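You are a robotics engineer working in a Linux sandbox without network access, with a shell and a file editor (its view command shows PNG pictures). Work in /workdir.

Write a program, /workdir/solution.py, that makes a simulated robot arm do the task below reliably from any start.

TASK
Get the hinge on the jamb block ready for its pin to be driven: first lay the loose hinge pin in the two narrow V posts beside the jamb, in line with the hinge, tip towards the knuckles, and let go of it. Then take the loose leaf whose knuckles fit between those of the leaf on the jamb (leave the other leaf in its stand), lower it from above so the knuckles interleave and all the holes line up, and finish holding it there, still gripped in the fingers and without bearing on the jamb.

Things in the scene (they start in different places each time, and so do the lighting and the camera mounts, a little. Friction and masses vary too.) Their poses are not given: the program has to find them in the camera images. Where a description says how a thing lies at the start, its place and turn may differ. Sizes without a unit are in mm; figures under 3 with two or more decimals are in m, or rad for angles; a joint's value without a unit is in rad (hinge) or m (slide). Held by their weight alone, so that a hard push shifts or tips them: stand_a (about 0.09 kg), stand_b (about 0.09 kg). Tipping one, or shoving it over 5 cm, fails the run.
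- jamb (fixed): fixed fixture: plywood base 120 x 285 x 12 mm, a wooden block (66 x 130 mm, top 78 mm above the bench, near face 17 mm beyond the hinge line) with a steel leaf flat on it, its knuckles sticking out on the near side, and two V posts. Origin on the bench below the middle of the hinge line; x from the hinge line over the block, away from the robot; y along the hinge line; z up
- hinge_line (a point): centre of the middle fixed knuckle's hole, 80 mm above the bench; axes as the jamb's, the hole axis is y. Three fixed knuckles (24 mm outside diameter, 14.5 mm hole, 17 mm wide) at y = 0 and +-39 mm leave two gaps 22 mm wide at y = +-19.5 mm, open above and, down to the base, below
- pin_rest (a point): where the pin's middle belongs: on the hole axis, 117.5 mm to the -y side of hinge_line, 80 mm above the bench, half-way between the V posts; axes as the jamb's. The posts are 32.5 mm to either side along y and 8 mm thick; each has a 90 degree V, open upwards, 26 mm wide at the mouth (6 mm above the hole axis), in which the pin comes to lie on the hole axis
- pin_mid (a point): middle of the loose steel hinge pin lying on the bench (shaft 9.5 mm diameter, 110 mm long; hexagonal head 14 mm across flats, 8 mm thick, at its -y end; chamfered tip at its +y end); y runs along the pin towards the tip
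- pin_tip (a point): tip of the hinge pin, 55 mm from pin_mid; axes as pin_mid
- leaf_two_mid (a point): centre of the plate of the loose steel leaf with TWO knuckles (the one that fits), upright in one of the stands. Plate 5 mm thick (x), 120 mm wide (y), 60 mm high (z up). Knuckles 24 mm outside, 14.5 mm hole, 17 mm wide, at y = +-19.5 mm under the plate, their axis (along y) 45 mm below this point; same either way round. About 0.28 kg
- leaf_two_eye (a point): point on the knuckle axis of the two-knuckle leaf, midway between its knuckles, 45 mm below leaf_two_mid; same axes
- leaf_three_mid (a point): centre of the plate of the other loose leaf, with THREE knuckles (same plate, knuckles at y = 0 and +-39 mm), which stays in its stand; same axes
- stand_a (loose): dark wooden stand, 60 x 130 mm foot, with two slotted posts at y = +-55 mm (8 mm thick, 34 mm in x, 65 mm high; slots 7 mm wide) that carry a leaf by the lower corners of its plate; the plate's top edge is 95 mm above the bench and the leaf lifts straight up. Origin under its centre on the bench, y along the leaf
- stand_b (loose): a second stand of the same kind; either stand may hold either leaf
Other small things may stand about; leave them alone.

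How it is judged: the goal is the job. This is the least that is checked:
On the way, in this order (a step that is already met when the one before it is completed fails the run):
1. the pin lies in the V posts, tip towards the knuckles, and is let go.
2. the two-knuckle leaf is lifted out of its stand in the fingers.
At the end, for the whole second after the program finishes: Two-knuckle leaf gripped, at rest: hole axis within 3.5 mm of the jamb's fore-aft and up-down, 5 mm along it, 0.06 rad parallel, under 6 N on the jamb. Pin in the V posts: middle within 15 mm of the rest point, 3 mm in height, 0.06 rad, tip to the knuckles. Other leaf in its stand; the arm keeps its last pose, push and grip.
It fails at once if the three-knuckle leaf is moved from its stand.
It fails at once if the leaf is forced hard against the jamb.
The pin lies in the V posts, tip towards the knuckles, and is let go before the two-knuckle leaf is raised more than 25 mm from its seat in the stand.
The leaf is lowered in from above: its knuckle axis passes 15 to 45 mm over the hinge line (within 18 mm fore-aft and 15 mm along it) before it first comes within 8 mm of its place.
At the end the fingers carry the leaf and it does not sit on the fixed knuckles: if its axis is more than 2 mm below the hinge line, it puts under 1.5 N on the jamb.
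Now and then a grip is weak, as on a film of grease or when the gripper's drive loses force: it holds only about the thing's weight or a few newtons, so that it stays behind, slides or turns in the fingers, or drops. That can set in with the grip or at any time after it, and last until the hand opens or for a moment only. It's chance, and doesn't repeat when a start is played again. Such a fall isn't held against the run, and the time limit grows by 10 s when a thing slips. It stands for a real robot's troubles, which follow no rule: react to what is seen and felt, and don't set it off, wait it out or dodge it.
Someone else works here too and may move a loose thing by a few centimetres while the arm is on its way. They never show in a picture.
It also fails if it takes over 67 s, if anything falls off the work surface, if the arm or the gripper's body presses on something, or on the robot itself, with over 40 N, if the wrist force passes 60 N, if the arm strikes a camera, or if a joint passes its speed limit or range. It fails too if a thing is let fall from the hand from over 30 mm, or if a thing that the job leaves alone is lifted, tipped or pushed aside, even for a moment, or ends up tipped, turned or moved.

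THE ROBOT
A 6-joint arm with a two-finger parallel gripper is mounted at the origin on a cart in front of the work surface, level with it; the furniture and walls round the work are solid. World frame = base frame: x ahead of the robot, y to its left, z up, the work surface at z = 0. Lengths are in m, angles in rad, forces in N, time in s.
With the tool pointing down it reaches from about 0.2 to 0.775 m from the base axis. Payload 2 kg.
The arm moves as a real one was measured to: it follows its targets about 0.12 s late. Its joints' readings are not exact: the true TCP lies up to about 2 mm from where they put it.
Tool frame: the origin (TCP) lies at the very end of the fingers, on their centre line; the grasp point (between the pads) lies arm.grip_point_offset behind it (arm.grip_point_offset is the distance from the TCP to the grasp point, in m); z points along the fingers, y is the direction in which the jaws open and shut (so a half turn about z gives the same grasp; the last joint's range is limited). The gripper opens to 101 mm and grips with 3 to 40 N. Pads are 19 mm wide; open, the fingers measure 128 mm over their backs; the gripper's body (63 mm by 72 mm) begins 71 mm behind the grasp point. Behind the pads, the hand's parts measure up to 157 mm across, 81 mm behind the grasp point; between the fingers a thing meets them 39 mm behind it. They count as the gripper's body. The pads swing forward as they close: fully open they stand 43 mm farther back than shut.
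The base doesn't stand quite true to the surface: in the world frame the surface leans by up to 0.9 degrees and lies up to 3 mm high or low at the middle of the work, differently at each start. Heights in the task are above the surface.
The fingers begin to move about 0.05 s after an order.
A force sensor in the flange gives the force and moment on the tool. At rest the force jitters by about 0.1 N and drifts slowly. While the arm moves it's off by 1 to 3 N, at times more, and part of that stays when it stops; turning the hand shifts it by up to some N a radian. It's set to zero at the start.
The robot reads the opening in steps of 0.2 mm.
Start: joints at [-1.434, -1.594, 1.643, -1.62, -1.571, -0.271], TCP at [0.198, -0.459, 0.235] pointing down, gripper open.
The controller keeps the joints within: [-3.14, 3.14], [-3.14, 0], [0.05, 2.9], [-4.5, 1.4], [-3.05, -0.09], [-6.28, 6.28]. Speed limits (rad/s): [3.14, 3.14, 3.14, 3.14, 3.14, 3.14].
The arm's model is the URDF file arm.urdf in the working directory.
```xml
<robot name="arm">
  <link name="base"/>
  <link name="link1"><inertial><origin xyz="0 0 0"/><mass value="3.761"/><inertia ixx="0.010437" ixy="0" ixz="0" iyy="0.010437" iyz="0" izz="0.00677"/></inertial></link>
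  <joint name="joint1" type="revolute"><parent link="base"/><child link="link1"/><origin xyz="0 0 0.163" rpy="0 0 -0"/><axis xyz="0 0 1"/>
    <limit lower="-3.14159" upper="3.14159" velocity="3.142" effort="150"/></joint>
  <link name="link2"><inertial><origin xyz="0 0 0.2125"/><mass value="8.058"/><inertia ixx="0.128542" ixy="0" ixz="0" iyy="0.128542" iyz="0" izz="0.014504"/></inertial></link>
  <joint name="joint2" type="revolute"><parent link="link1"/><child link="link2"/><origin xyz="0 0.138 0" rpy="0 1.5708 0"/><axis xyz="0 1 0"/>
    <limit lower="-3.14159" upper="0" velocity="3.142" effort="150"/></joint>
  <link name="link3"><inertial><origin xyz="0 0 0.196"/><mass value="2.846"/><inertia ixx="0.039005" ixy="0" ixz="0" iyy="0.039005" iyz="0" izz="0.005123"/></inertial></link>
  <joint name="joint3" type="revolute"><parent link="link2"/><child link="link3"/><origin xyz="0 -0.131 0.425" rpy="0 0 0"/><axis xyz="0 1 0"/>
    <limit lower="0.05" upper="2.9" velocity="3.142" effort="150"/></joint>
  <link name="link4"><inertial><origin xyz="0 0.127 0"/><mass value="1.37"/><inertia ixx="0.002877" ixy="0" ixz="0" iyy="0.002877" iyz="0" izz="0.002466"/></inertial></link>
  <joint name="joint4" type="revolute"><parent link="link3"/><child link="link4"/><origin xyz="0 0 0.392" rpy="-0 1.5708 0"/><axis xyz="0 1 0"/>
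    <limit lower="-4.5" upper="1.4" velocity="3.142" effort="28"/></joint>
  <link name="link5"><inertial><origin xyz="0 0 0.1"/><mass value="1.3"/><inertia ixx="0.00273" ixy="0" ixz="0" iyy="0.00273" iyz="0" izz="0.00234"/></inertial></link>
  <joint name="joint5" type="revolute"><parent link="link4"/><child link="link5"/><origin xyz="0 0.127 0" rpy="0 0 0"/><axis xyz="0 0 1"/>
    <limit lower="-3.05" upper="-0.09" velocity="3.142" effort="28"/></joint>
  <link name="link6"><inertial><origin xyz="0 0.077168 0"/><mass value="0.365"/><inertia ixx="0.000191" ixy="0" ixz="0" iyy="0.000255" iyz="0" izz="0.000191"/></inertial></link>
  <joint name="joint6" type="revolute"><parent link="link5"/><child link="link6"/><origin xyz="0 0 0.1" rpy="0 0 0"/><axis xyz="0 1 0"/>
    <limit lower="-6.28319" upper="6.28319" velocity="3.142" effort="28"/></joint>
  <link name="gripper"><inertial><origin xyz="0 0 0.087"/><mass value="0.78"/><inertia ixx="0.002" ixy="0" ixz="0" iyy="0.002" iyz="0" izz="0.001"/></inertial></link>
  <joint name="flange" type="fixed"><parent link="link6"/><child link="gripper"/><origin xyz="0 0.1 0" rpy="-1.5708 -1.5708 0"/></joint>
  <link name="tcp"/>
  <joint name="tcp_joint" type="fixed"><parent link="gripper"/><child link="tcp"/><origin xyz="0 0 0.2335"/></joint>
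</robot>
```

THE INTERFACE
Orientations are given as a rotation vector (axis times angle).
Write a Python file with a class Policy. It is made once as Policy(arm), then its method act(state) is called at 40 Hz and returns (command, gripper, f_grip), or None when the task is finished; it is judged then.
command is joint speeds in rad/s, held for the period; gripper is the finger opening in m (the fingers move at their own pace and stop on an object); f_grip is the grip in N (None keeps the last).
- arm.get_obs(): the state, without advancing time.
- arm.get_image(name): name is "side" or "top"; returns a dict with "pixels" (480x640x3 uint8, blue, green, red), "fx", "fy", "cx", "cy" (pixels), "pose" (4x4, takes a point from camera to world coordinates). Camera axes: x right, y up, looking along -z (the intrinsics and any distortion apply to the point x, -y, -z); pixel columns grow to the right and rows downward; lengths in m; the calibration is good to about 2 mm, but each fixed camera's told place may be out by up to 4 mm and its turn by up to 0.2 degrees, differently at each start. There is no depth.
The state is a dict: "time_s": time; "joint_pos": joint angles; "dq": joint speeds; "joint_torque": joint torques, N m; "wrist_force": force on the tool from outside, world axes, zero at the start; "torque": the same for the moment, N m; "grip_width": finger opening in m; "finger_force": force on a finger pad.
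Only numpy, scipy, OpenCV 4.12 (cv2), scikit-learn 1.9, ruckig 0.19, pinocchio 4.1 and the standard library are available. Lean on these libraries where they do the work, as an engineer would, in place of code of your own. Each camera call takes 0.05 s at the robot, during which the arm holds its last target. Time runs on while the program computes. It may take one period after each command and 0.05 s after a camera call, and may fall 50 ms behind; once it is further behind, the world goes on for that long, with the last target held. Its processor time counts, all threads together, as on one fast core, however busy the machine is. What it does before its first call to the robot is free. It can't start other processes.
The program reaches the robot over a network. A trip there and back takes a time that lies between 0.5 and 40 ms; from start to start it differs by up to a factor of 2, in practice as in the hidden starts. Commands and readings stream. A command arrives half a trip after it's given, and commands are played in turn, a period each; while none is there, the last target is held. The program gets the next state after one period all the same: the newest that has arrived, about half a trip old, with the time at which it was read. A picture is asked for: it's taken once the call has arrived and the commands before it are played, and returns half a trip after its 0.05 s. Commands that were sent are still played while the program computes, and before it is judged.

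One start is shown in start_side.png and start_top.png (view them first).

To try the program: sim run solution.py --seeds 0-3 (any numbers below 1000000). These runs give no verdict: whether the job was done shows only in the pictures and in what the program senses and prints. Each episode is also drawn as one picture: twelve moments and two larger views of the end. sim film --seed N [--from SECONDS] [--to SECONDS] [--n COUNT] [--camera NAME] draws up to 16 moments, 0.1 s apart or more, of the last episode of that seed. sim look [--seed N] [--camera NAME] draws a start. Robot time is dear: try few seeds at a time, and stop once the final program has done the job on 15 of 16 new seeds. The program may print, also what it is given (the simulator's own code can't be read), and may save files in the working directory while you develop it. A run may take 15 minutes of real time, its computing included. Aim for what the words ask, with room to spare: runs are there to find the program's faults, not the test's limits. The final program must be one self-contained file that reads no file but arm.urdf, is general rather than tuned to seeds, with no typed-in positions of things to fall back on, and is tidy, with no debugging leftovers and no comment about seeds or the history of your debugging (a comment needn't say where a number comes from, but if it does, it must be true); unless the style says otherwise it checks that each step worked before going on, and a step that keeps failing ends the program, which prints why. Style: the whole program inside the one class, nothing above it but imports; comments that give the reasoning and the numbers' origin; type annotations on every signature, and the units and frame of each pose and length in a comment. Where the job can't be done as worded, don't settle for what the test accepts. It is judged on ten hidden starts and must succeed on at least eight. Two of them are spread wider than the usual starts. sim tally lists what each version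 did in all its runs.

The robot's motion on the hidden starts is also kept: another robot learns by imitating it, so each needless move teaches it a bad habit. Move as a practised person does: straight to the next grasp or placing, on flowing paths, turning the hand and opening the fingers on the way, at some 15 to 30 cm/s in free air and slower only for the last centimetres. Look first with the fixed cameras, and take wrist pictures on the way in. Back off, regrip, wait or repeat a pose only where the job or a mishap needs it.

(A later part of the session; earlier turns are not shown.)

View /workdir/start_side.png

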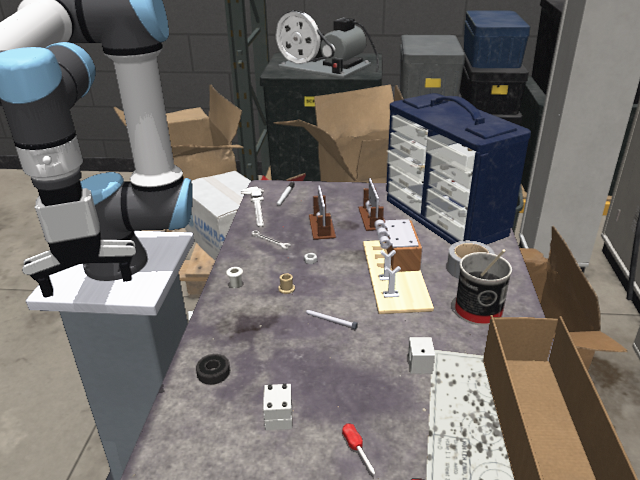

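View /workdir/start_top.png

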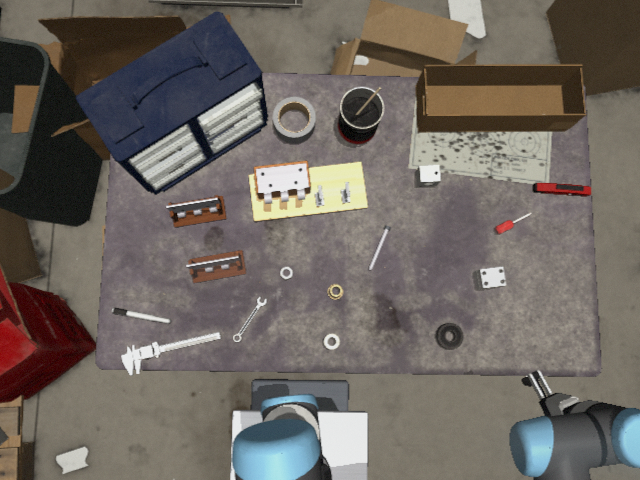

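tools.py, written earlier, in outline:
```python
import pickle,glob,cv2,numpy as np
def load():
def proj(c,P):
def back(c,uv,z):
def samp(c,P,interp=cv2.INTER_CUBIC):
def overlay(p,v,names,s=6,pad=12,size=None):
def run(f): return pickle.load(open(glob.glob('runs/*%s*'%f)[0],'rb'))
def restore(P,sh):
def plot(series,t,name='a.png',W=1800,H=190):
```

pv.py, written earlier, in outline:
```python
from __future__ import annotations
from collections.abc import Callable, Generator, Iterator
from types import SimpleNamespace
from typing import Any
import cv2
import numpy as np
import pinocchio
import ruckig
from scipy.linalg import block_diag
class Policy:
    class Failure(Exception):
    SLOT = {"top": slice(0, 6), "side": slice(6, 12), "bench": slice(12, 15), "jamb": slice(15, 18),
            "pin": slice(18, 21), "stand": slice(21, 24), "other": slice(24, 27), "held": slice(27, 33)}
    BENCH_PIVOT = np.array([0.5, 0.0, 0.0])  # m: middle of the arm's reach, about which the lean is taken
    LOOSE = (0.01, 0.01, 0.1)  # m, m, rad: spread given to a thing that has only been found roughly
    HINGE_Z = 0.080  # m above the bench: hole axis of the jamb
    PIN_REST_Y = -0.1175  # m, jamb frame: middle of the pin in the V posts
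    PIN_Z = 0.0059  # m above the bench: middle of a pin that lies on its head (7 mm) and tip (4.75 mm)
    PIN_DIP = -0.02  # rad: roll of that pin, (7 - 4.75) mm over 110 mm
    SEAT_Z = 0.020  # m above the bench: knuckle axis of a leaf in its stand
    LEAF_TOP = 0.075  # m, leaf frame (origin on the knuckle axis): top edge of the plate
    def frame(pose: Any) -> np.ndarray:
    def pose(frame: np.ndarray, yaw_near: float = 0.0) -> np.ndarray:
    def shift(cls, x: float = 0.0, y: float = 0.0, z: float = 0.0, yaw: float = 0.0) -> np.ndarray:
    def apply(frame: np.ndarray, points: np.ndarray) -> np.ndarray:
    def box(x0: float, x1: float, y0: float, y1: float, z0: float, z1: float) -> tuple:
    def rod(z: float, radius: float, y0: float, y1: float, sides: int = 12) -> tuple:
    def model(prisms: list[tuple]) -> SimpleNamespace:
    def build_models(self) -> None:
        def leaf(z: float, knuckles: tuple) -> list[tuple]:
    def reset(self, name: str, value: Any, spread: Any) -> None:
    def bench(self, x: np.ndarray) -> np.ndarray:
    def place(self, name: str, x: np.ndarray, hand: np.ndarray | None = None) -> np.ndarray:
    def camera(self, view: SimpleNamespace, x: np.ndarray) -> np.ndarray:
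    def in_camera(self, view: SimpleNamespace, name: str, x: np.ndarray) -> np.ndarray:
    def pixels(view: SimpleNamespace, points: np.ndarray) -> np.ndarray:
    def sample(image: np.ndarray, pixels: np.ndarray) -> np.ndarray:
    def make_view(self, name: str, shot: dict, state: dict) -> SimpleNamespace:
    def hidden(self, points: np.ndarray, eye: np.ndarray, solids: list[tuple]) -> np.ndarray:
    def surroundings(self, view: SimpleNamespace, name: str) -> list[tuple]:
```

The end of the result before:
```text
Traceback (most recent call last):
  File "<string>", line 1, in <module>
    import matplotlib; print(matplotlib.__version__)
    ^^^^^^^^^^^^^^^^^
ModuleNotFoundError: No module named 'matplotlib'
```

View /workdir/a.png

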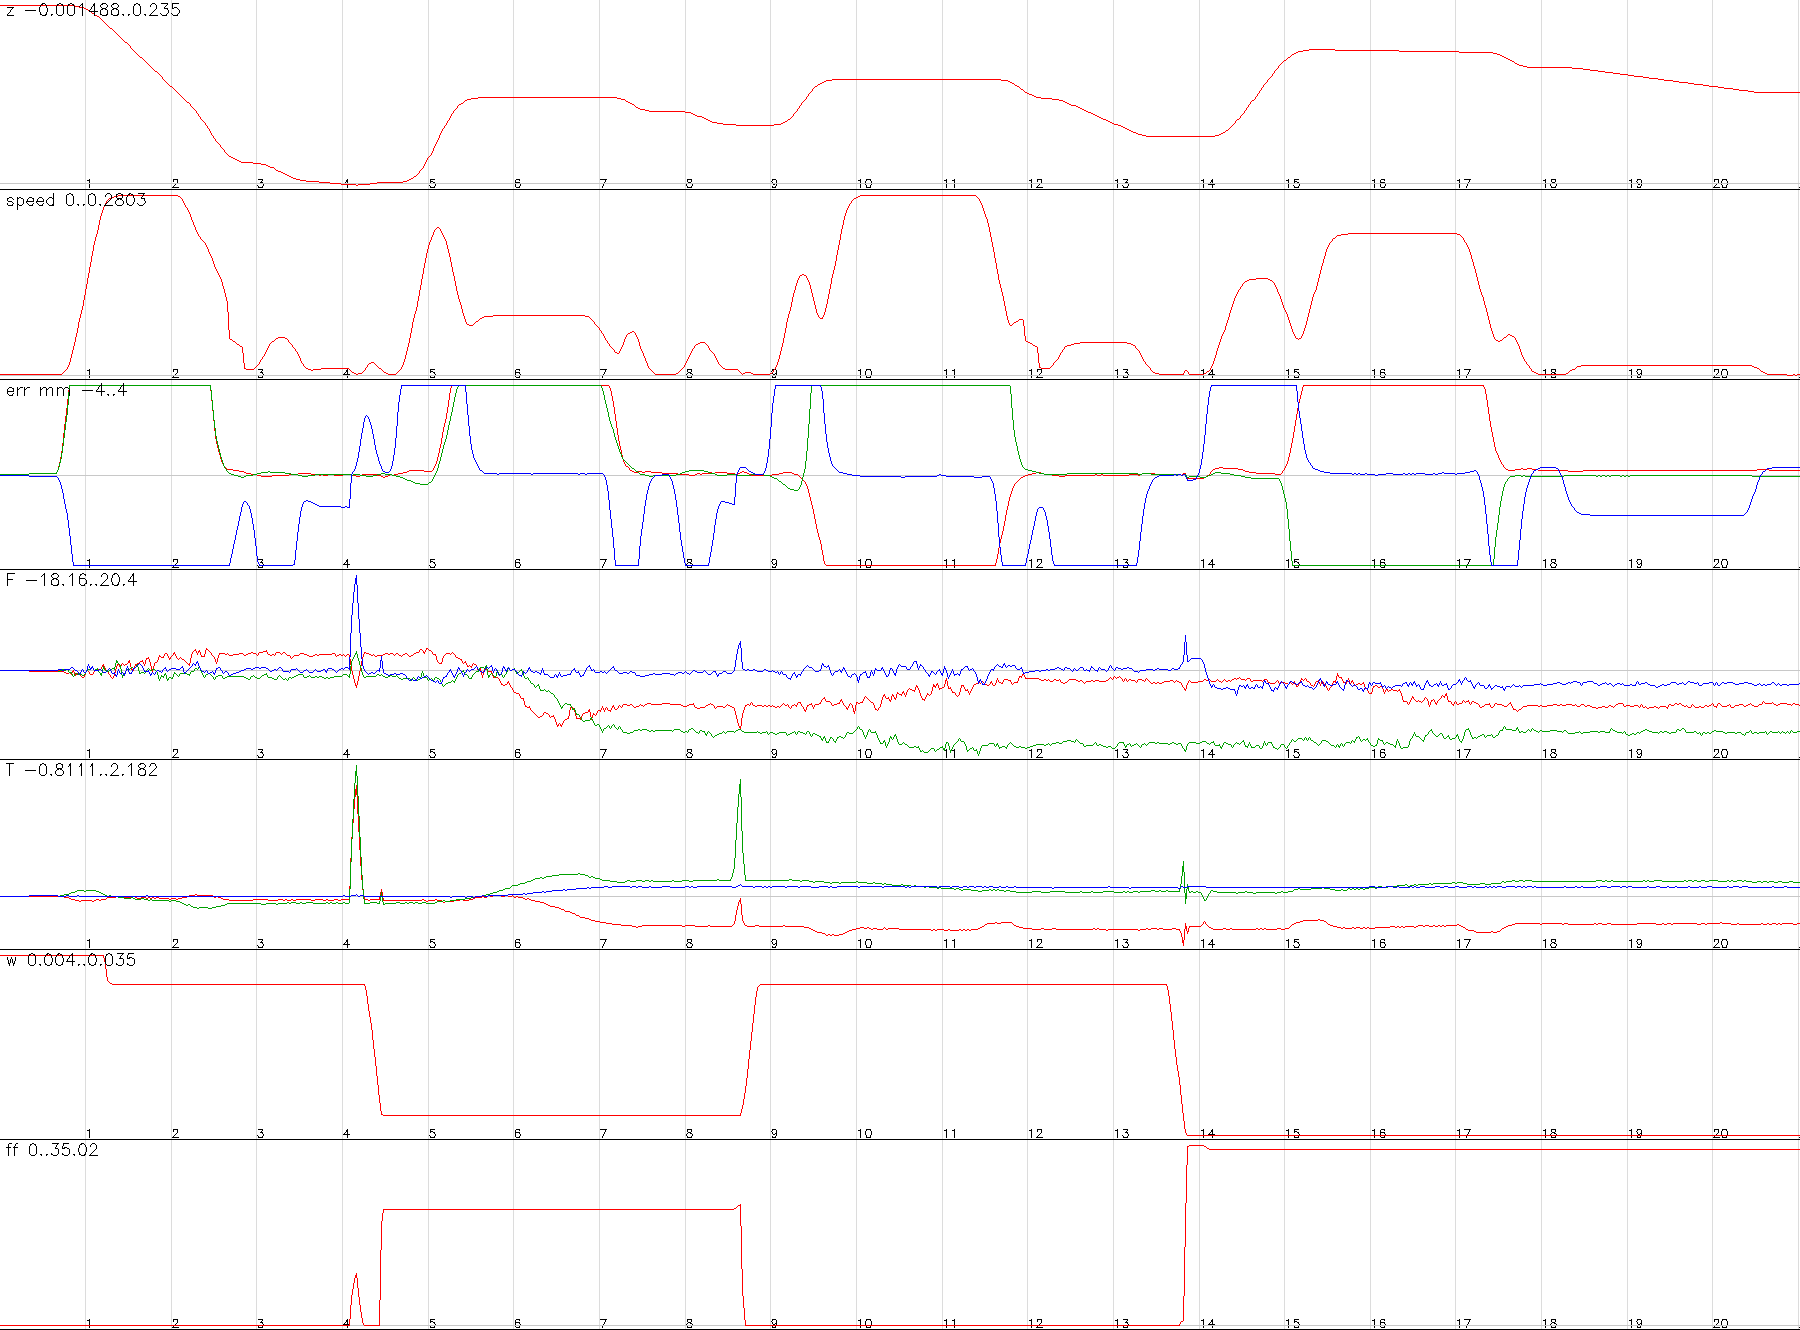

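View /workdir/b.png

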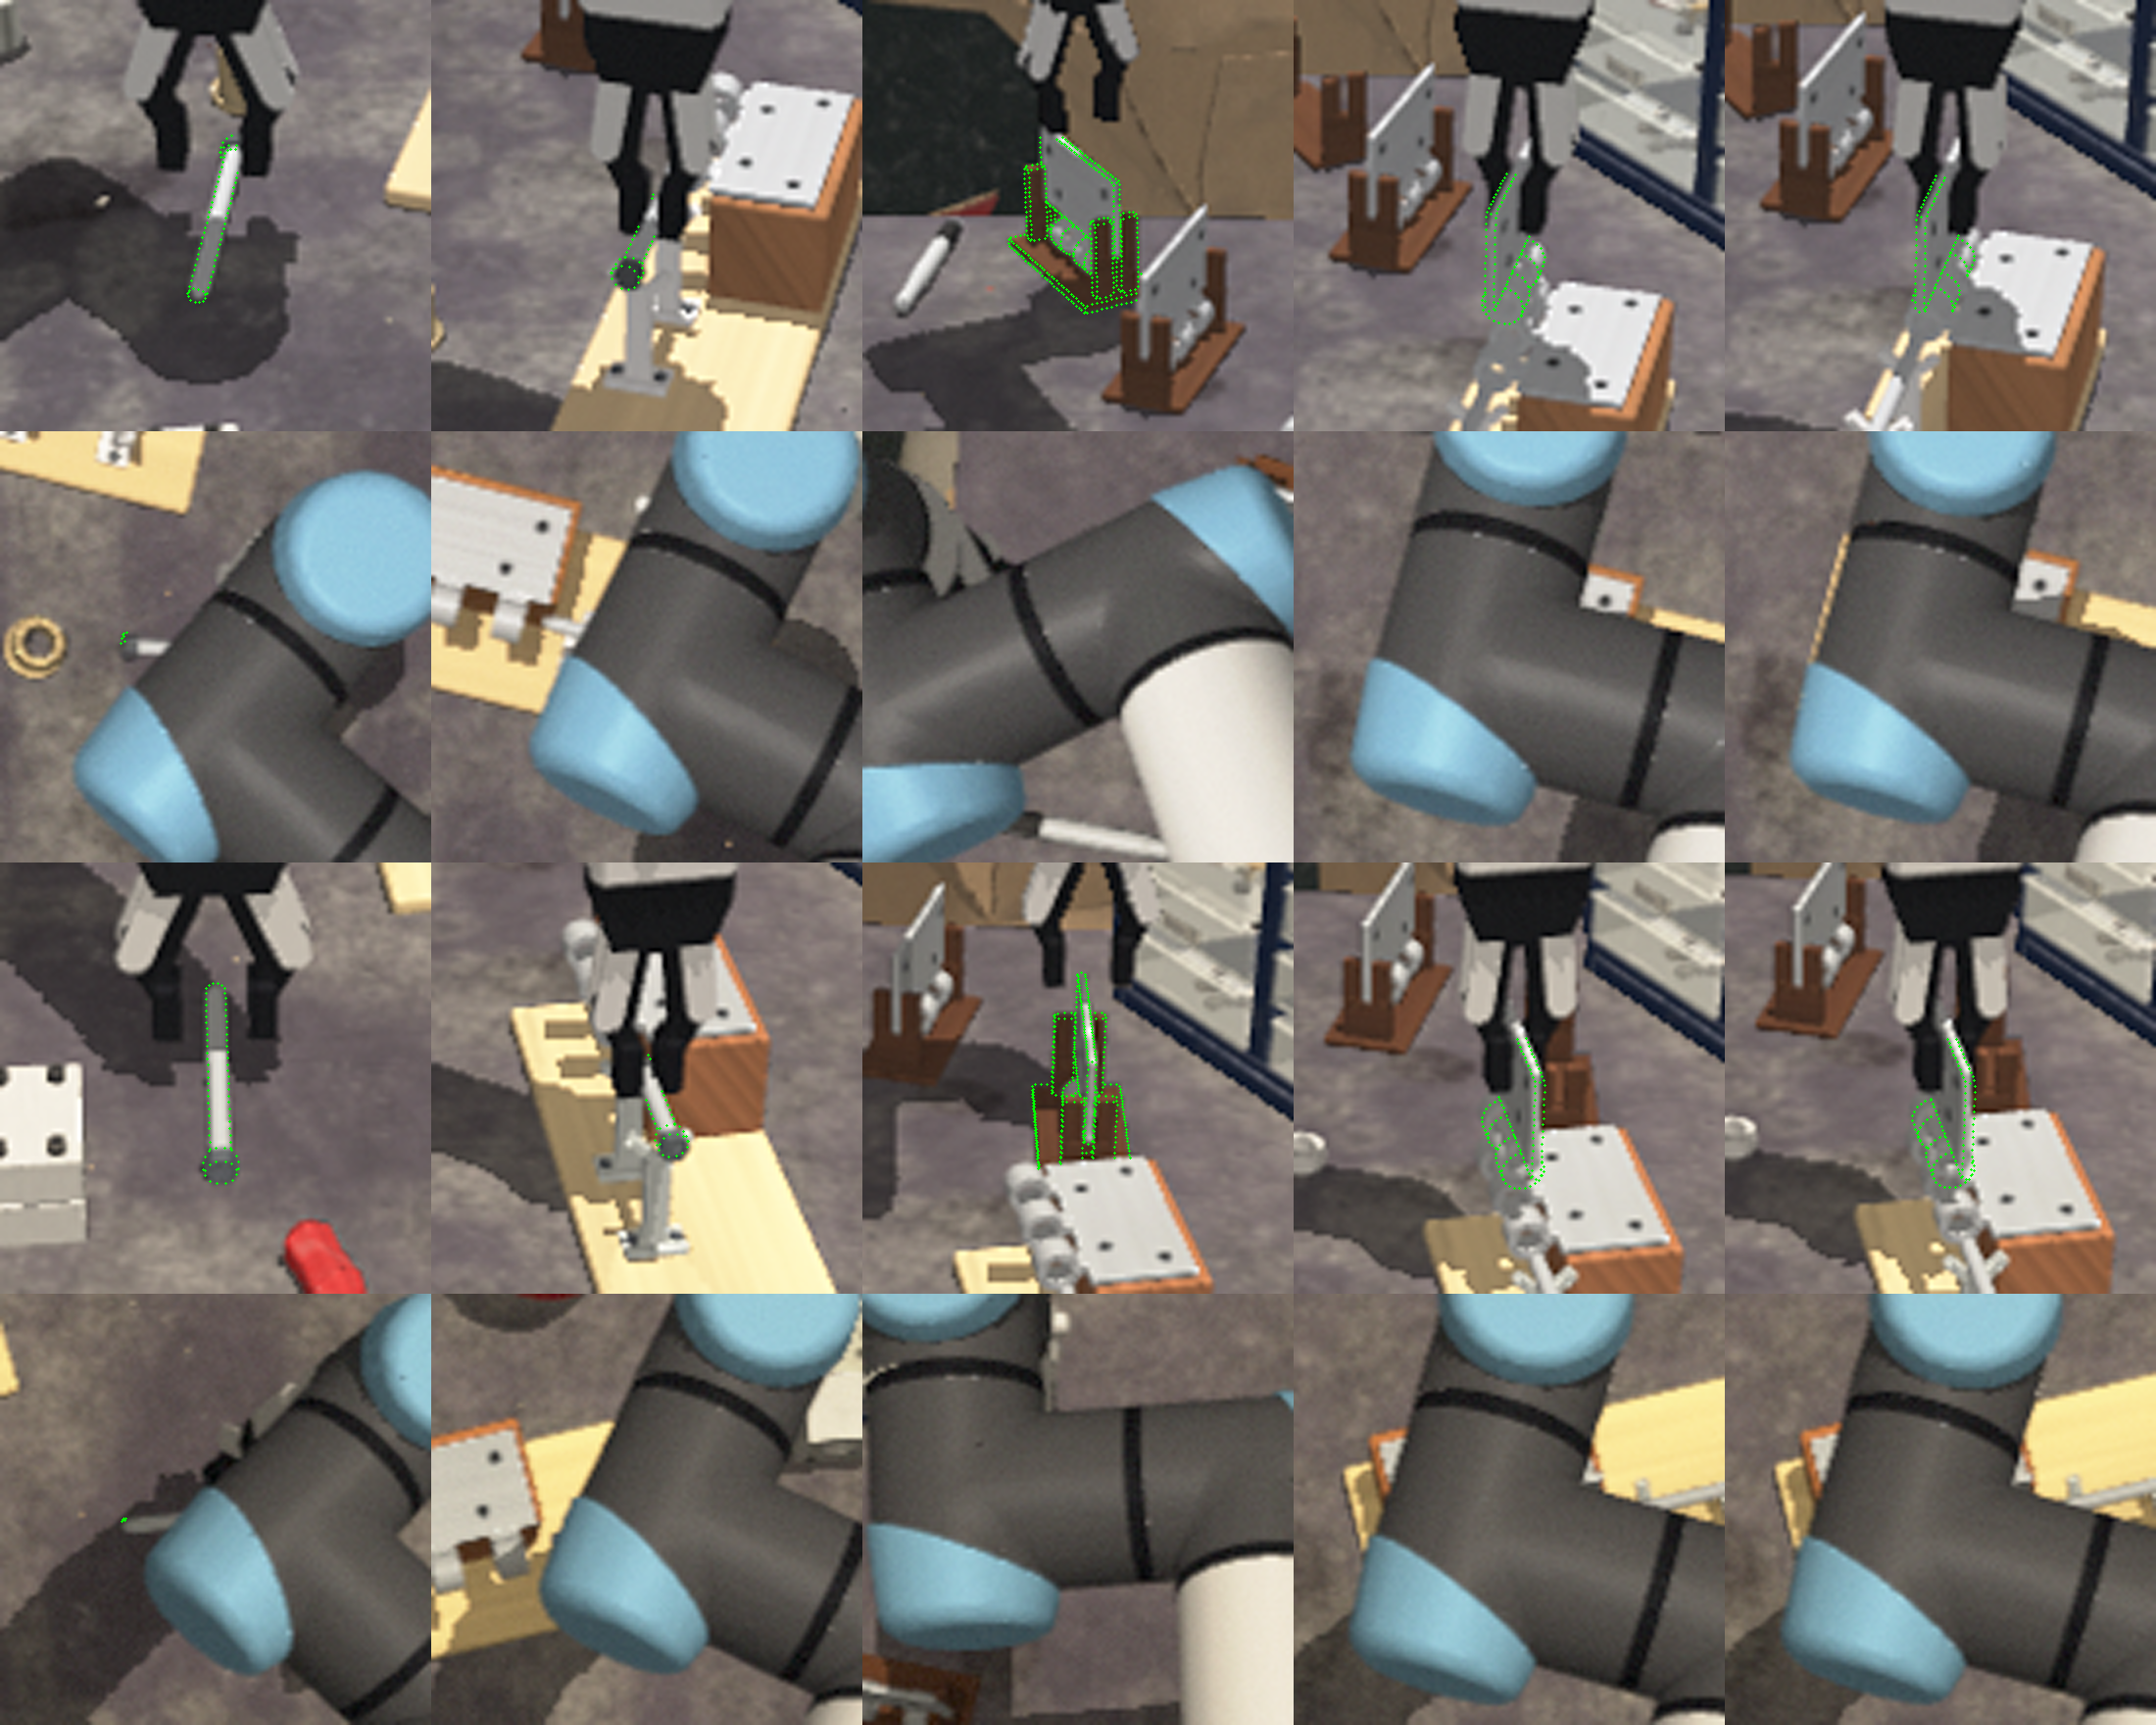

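```bash
cd /workdir; python -c "
from tools import *
import pv
out=[]
for f in ('1307','1308'):
  R=run(f); row=[]
  for sh in R['shots'][8::2]:
    p,v=restore(pv.Policy,sh)
    row.append(overlay(p,v,['held','jamb'],s=9,size=(66,100)))
  p.edges=lambda *a:(np.array([[0,0,.0375]]),0)
  p,v=restore(pv.Policy,R['shots'][8]);p.edges=lambda *a:(np.array([[0,0,.0375]]),0)
  row.insert(0,overlay(p,v,['held'],s=9,size=(66,100)))
  out+= [np.hstack(row)]
cv2.imwrite('b.png',np.vstack(out))
plotrun('1308',14,18)
"
```

View /workdir/b.png

View /workdir/a.png

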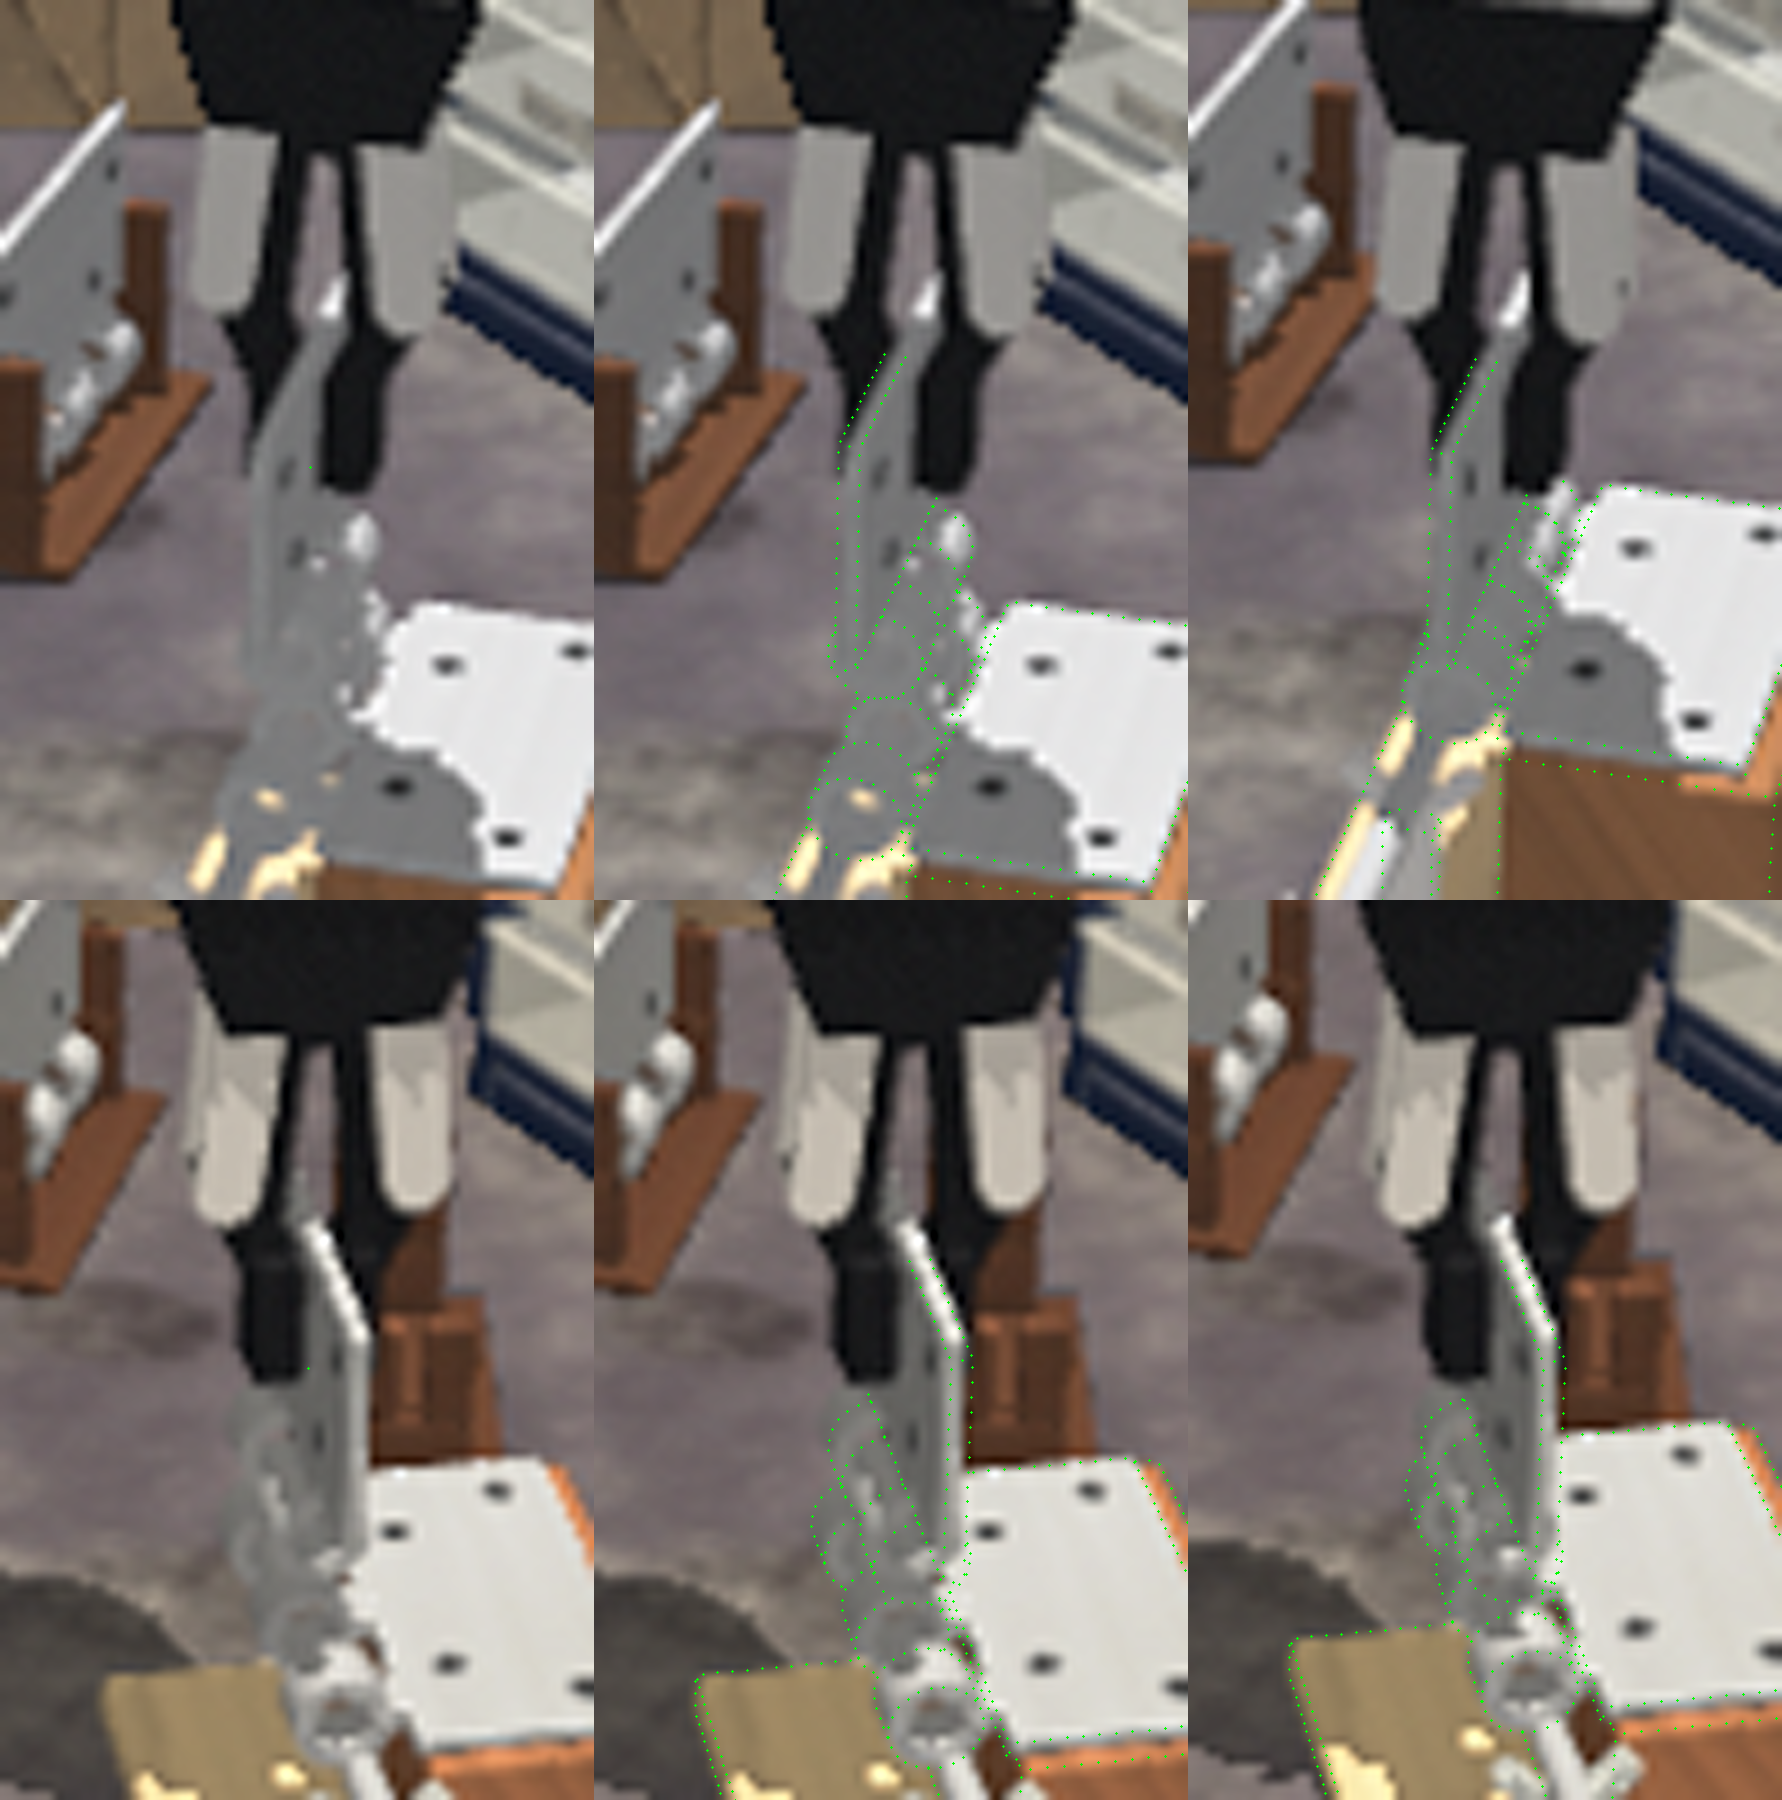

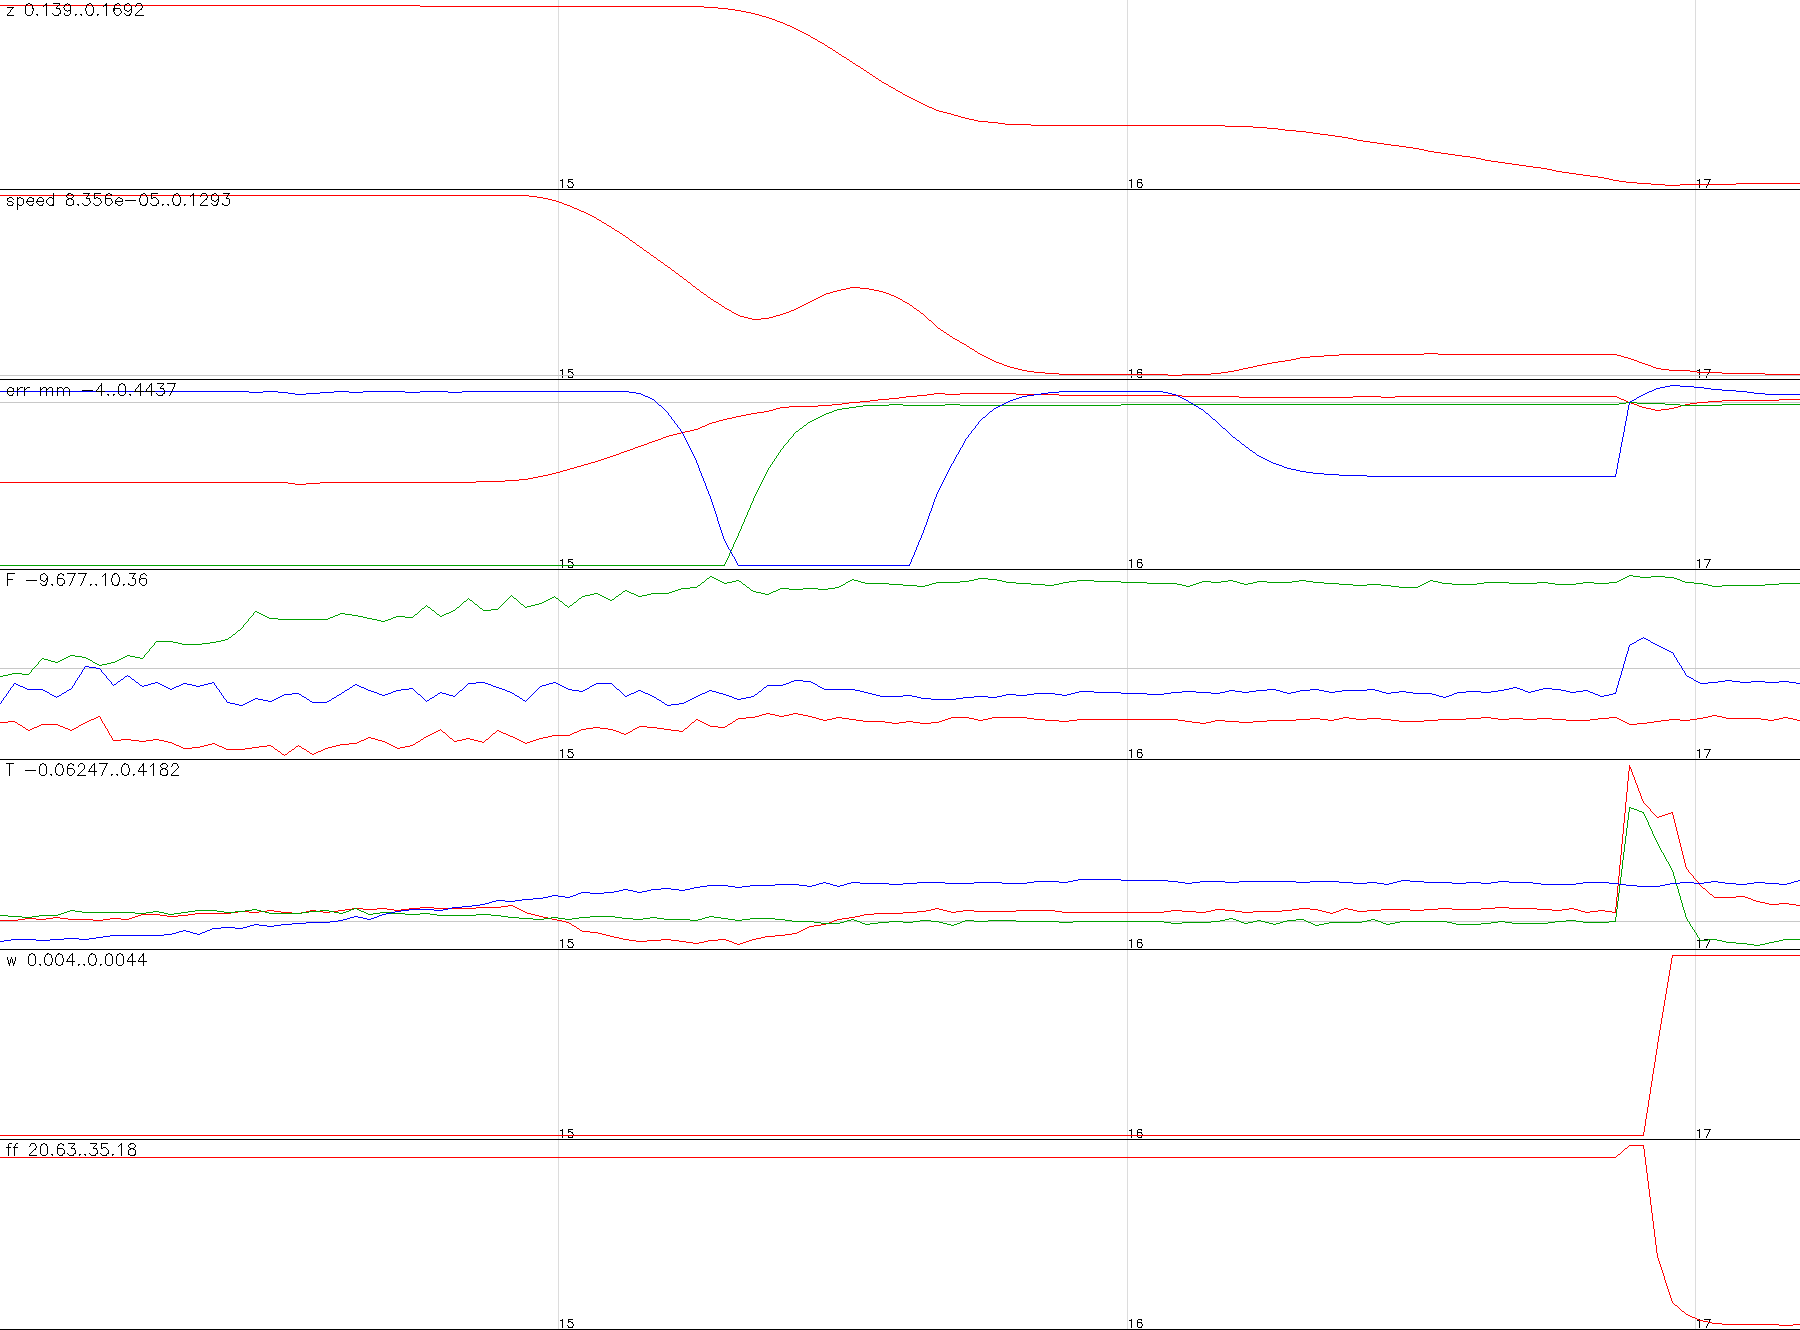

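```bash
cd /workdir; cat > t4.py <<'E'
from tools import *
import pv,time,io,contextlib,collections
res=collections.defaultdict(list); X=[]
for d in load():
    p=pv.Policy(None)
    V=[p.make_view(n,d[n],d['s']) for n in ('top','side')]
    with contextlib.redirect_stdout(io.StringIO()): p.survey(*V)
    X.append(p.x[:15]*1000)
    for name in ('jamb','stand','other'):
      for v in V:
        pts,nr=p.edges(v,name,p.x); m=p.things[name]; S=p.in_camera(v,name,p.x)
        px=p.pixels(v,p.apply(S,pts)); ac=np.linspace(-1.25,1.25,26)
        pr=p.contrast(v,px+ac[:,None,None]*nr,nr); k=pr.argmax(0)
        for i in range(len(pts)):
            if pr[k[i],i]<15 or k[i] in(0,25): continue
            j=np.flatnonzero((m.points==pts[i]).all(1))[0]; t=m.tangents[j]
            if np.abs(t).max()<.999: continue
            ax=np.abs(t).argmax(); key=tuple('*' if a==ax else round(pts[i][a]*1000,1) for a in range(3))
            # sensitivity px/mm to each axis
            sens=[(p.pixels(v,p.apply(S,pts[i]+.001*np.eye(3)[a]))-px[i])@nr[i] for a in range(3)]
            a=int(np.argmax(np.abs(sens)))
            res[(name if name=='jamb' else 'st',v.name,key,'xyz'[a])].append(ac[k[i]]/sens[a])
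print(np.mean(X,0).round(1),np.std(X,0).round(1))
for k in sorted(res,key=str):
    if len(res[k])>70: print(k,len(res[k]),round(np.mean(res[k]),2),round(np.std(res[k]),2))
E
python t4.py
```

```text
[-1.3 -0.2  2.4  0.   1.1  0.2  0.5 -0.2  1.5 -0.3 -0.4 -0.3 -2.3  3.6
  0.8] [0.7 1.  0.9 0.9 0.5 1.5 1.  1.  0.8 0.9 1.4 0.9 0.9 5.5 7.8]
('jamb', 'side', ('*', np.float64(-202.5), np.float64(0.0)), 'z') 351 0.71 1.12
('jamb', 'side', ('*', np.float64(-202.5), np.float64(12.0)), 'z') 388 -1.44 0.92
('jamb', 'side', ('*', np.float64(-60.0), np.float64(82.5)), 'z') 208 -0.58 0.9
('jamb', 'side', ('*', np.float64(-65.0), np.float64(12.0)), 'z') 207 1.19 1.24
('jamb', 'side', ('*', np.float64(-65.0), np.float64(78.0)), 'z') 181 -0.49 1.63
('jamb', 'side', ('*', np.float64(60.0), np.float64(82.5)), 'z') 209 0.4 0.62
('jamb', 'side', (np.float64(-10.4), '*', np.float64(86.0)), 'x') 89 -0.19 1.14
('jamb', 'side', (np.float64(-35.0), '*', np.float64(0.0)), 'x') 175 1.33 0.74
('jamb', 'side', (np.float64(-35.0), '*', np.float64(12.0)), 'x') 913 0.27 0.74
('jamb', 'side', (np.float64(-6.0), np.float64(-154.0), '*'), 'x') 172 -0.91 0.74
('jamb', 'side', (np.float64(-6.0), np.float64(-89.0), '*'), 'x') 143 -0.74 1.07
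('jamb', 'side', (np.float64(10.4), '*', np.float64(74.0)), 'x') 81 1.21 1.26
('jamb', 'side', (np.float64(15.0), '*', np.float64(77.5)), 'x') 103 -0.15 1.46
('jamb', 'side', (np.float64(15.0), '*', np.float64(82.5)), 'x') 331 -0.63 1.18
('jamb', 'side', (np.float64(17.0), '*', np.float64(12.0)), 'x') 76 0.5 0.83
('jamb', 'side', (np.float64(17.0), np.float64(-65.0), '*'), 'x') 188 0.24 0.95
('jamb', 'side', (np.float64(6.0), np.float64(-146.0), '*'), 'x') 118 0.3 0.78
('jamb', 'side', (np.float64(6.0), np.float64(-154.0), '*'), 'x') 152 1.22 0.91
('jamb', 'side', (np.float64(6.0), np.float64(-81.0), '*'), 'x') 132 0.18 0.98
('jamb', 'side', (np.float64(6.0), np.float64(-89.0), '*'), 'x') 143 1.25 1.08
('jamb', 'side', (np.float64(75.0), '*', np.float64(82.5)), 'x') 420 0.06 0.53
('jamb', 'side', (np.float64(83.0), '*', np.float64(12.0)), 'x') 189 -0.78 1.15
('jamb', 'side', (np.float64(83.0), '*', np.float64(78.0)), 'x') 436 -0.26 0.64
('jamb', 'side', (np.float64(83.0), np.float64(-65.0), '*'), 'x') 143 0.32 1.08
('jamb', 'side', (np.float64(83.0), np.float64(65.0), '*'), 'x') 127 -0.67 0.89
('jamb', 'side', (np.float64(85.0), '*', np.float64(0.0)), 'x') 504 -1.08 1.17
('jamb', 'side', (np.float64(85.0), '*', np.float64(12.0)), 'x') 724 -0.07 1.11
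('jamb', 'top', ('*', np.float64(-202.5), np.float64(12.0)), 'y') 420 0.14 0.51
('jamb', 'top', ('*', np.float64(-60.0), np.float64(82.5)), 'y') 209 -0.21 0.63
('jamb', 'top', ('*', np.float64(-65.0), np.float64(12.0)), 'y') 90 -0.03 0.77
('jamb', 'top', ('*', np.float64(-65.0), np.float64(78.0)), 'y') 137 -0.19 0.95
('jamb', 'top', ('*', np.float64(60.0), np.float64(82.5)), 'y') 210 0.1 0.51
('jamb', 'top', ('*', np.float64(65.0), np.float64(78.0)), 'y') 119 0.14 0.99
('jamb', 'top', ('*', np.float64(82.5), np.float64(12.0)), 'y') 420 -0.14 0.55
('jamb', 'top', (np.float64(-12.0), '*', np.float64(80.0)), 'x') 121 0.2 1.58
('jamb', 'top', (np.float64(-35.0), '*', np.float64(0.0)), 'x') 974 1.9 0.59
('jamb', 'top', (np.float64(-35.0), '*', np.float64(12.0)), 'x') 994 -0.14 0.54
('jamb', 'top', (np.float64(-6.0), np.float64(-146.0), '*'), 'y') 122 -0.12 1.57
('jamb', 'top', (np.float64(-6.0), np.float64(-154.0), '*'), 'y') 102 -0.28 1.81
('jamb', 'top', (np.float64(-6.0), np.float64(-81.0), '*'), 'y') 145 0.25 1.42
('jamb', 'top', (np.float64(-6.0), np.float64(-89.0), '*'), 'y') 146 -0.16 1.49
('jamb', 'top', (np.float64(12.0), '*', np.float64(80.0)), 'x') 144 0.95 0.66
('jamb', 'top', (np.float64(15.0), '*', np.float64(77.5)), 'x') 416 0.02 1.31
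('jamb', 'top', (np.float64(15.0), '*', np.float64(82.5)), 'x') 369 -0.78 1.06
('jamb', 'top', (np.float64(17.0), '*', np.float64(12.0)), 'x') 251 0.63 0.62
('jamb', 'top', (np.float64(17.0), np.float64(-65.0), '*'), 'y') 212 0.34 1.27
('jamb', 'top', (np.float64(17.0), np.float64(65.0), '*'), 'y') 212 -0.79 0.96
('jamb', 'top', (np.float64(6.0), np.float64(-146.0), '*'), 'y') 144 -0.13 1.5
('jamb', 'top', (np.float64(6.0), np.float64(-81.0), '*'), 'y') 107 0.16 1.59
('jamb', 'top', (np.float64(75.0), '*', np.float64(82.5)), 'x') 420 -0.35 0.5
('jamb', 'top', (np.float64(83.0), '*', np.float64(78.0)), 'x') 439 -1.32 0.55
('jamb', 'top', (np.float64(85.0), '*', np.float64(12.0)), 'x') 513 -1.3 0.56
('st', 'side', ('*', np.float64(-51.0), np.float64(65.0)), 'z') 83 -1.46 1.86
('st', 'side', ('*', np.float64(-59.0), np.float64(6.0)), 'z') 84 0.46 0.81
('st', 'side', ('*', np.float64(-59.0), np.float64(65.0)), 'z') 149 0.59 1.08
('st', 'side', ('*', np.float64(-65.0), np.float64(0.0)), 'z') 295 -0.12 1.11
('st', 'side', ('*', np.float64(-65.0), np.float64(6.0)), 'z') 101 -0.17 1.96
('st', 'side', ('*', np.float64(51.0), np.float64(65.0)), 'z') 86 0.36 1.1
('st', 'side', ('*', np.float64(59.0), np.float64(65.0)), 'z') 77 -1.58 2.03
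('st', 'side', ('*', np.float64(65.0), np.float64(6.0)), 'z') 119 -0.64 1.11
('st', 'side', (np.float64(-17.0), np.float64(-51.0), '*'), 'x') 120 0.24 1.33
('st', 'side', (np.float64(-17.0), np.float64(-59.0), '*'), 'x') 319 -0.63 1.1
('st', 'side', (np.float64(-17.0), np.float64(51.0), '*'), 'x') 196 -0.92 1.27
('st', 'side', (np.float64(-17.0), np.float64(59.0), '*'), 'x') 144 0.24 0.77
('st', 'side', (np.float64(-2.5), '*', np.float64(35.0)), 'x') 198 -0.16 1.2
('st', 'side', (np.float64(-2.5), '*', np.float64(95.0)), 'x') 635 -0.38 0.62
('st', 'side', (np.float64(-2.5), np.float64(-60.0), '*'), 'x') 349 -0.21 0.85
('st', 'side', (np.float64(-2.5), np.float64(60.0), '*'), 'x') 87 0.42 1.44
('st', 'side', (np.float64(-3.5), np.float64(-59.0), '*'), 'x') 225 0.47 0.61
('st', 'side', (np.float64(-3.5), np.float64(51.0), '*'), 'x') 129 0.19 1.2
('st', 'side', (np.float64(-30.0), '*', np.float64(0.0)), 'x') 279 0.13 1.07
('st', 'side', (np.float64(-30.0), '*', np.float64(6.0)), 'x') 447 -0.79 1.49
('st', 'side', (np.float64(10.4), '*', np.float64(14.0)), 'x') 88 -0.68 1.38
('st', 'side', (np.float64(17.0), '*', np.float64(65.0)), 'x') 74 0.26 1.72
('st', 'side', (np.float64(17.0), np.float64(-51.0), '*'), 'x') 210 0.02 1.07
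('st', 'side', (np.float64(17.0), np.float64(-59.0), '*'), 'x') 335 0.94 1.12
('st', 'side', (np.float64(17.0), np.float64(51.0), '*'), 'x') 247 1.08 1.24
('st', 'side', (np.float64(17.0), np.float64(59.0), '*'), 'x') 227 -0.26 0.72
('st', 'side', (np.float64(2.5), '*', np.float64(35.0)), 'x') 210 0.21 1.69
('st', 'side', (np.float64(2.5), '*', np.float64(95.0)), 'x') 667 0.29 0.74
('st', 'side', (np.float64(2.5), np.float64(-60.0), '*'), 'x') 341 0.39 0.88
('st', 'side', (np.float64(2.5), np.float64(60.0), '*'), 'x') 110 -1.2 1.26
('st', 'side', (np.float64(3.5), '*', np.float64(65.0)), 'x') 72 0.13 1.55
('st', 'side', (np.float64(3.5), np.float64(-59.0), '*'), 'x') 228 -0.47 0.64
('st', 'side', (np.float64(3.5), np.float64(51.0), '*'), 'x') 169 -0.25 1.01
('st', 'side', (np.float64(30.0), '*', np.float64(0.0)), 'x') 458 -0.04 0.93
('st', 'side', (np.float64(30.0), '*', np.float64(6.0)), 'x') 555 1.15 1.54
('st', 'top', ('*', np.float64(-51.0), np.float64(65.0)), 'y') 81 -0.36 0.86
('st', 'top', ('*', np.float64(-59.0), np.float64(6.0)), 'y') 142 -0.11 0.75
('st', 'top', ('*', np.float64(-59.0), np.float64(65.0)), 'y') 143 0.05 1.06
('st', 'top', ('*', np.float64(-65.0), np.float64(0.0)), 'y') 378 -0.03 0.89
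('st', 'top', ('*', np.float64(-65.0), np.float64(6.0)), 'y') 368 -0.84 0.93
('st', 'top', ('*', np.float64(51.0), np.float64(65.0)), 'y') 134 0.24 0.85
('st', 'top', ('*', np.float64(59.0), np.float64(65.0)), 'y') 142 -0.04 0.81
('st', 'top', ('*', np.float64(65.0), np.float64(6.0)), 'y') 141 -0.25 0.85
('st', 'top', (np.float64(-12.0), '*', np.float64(20.0)), 'x') 268 0.82 0.7
('st', 'top', (np.float64(-17.0), '*', np.float64(6.0)), 'x') 103 -0.01 0.7
('st', 'top', (np.float64(-17.0), '*', np.float64(65.0)), 'x') 91 -0.19 1.25
('st', 'top', (np.float64(-17.0), np.float64(-51.0), '*'), 'x') 206 -0.03 1.39
('st', 'top', (np.float64(-17.0), np.float64(-51.0), '*'), 'y') 112 -0.03 1.25
('st', 'top', (np.float64(-17.0), np.float64(-59.0), '*'), 'x') 115 -1.66 1.03
('st', 'top', (np.float64(-17.0), np.float64(51.0), '*'), 'x') 181 -1.73 1.16
('st', 'top', (np.float64(-17.0), np.float64(59.0), '*'), 'x') 324 -0.0 0.75
('st', 'top', (np.float64(-17.0), np.float64(59.0), '*'), 'y') 72 0.26 0.92
('st', 'top', (np.float64(-2.5), '*', np.float64(35.0)), 'x') 606 0.14 0.94
('st', 'top', (np.float64(-2.5), '*', np.float64(95.0)), 'x') 840 0.29 0.41
('st', 'top', (np.float64(-2.5), np.float64(-60.0), '*'), 'x') 127 -1.11 1.23
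('st', 'top', (np.float64(-2.5), np.float64(-60.0), '*'), 'y') 107 -1.39 1.81
('st', 'top', (np.float64(-2.5), np.float64(60.0), '*'), 'x') 142 1.36 0.96
('st', 'top', (np.float64(-3.5), '*', np.float64(65.0)), 'x') 86 0.07 0.89
('st', 'top', (np.float64(-3.5), np.float64(-59.0), '*'), 'x') 115 0.08 1.08
('st', 'top', (np.float64(-3.5), np.float64(-59.0), '*'), 'y') 99 -0.36 1.72
('st', 'top', (np.float64(-3.5), np.float64(51.0), '*'), 'x') 237 0.54 1.38
('st', 'top', (np.float64(-30.0), '*', np.float64(0.0)), 'x') 860 -0.32 0.94
('st', 'top', (np.float64(-30.0), '*', np.float64(6.0)), 'x') 852 -1.07 0.99
('st', 'top', (np.float64(12.0), '*', np.float64(20.0)), 'x') 91 -0.62 0.68
('st', 'top', (np.float64(17.0), '*', np.float64(65.0)), 'x') 91 0.29 0.95
('st', 'top', (np.float64(17.0), np.float64(-59.0), '*'), 'x') 190 0.22 0.88
('st', 'top', (np.float64(17.0), np.float64(-59.0), '*'), 'y') 170 -0.06 0.99
('st', 'top', (np.float64(17.0), np.float64(51.0), '*'), 'x') 206 -0.45 1.08
('st', 'top', (np.float64(2.5), '*', np.float64(95.0)), 'x') 823 -0.0 0.51
('st', 'top', (np.float64(2.5), np.float64(-60.0), '*'), 'x') 214 -0.15 0.77
('st', 'top', (np.float64(2.5), np.float64(-60.0), '*'), 'y') 190 0.21 1.06
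('st', 'top', (np.float64(3.5), np.float64(-59.0), '*'), 'x') 168 -0.41 0.93
('st', 'top', (np.float64(3.5), np.float64(-59.0), '*'), 'y') 129 -0.26 0.99
('st', 'top', (np.float64(30.0), '*', np.float64(6.0)), 'x') 643 -0.07 0.67
```

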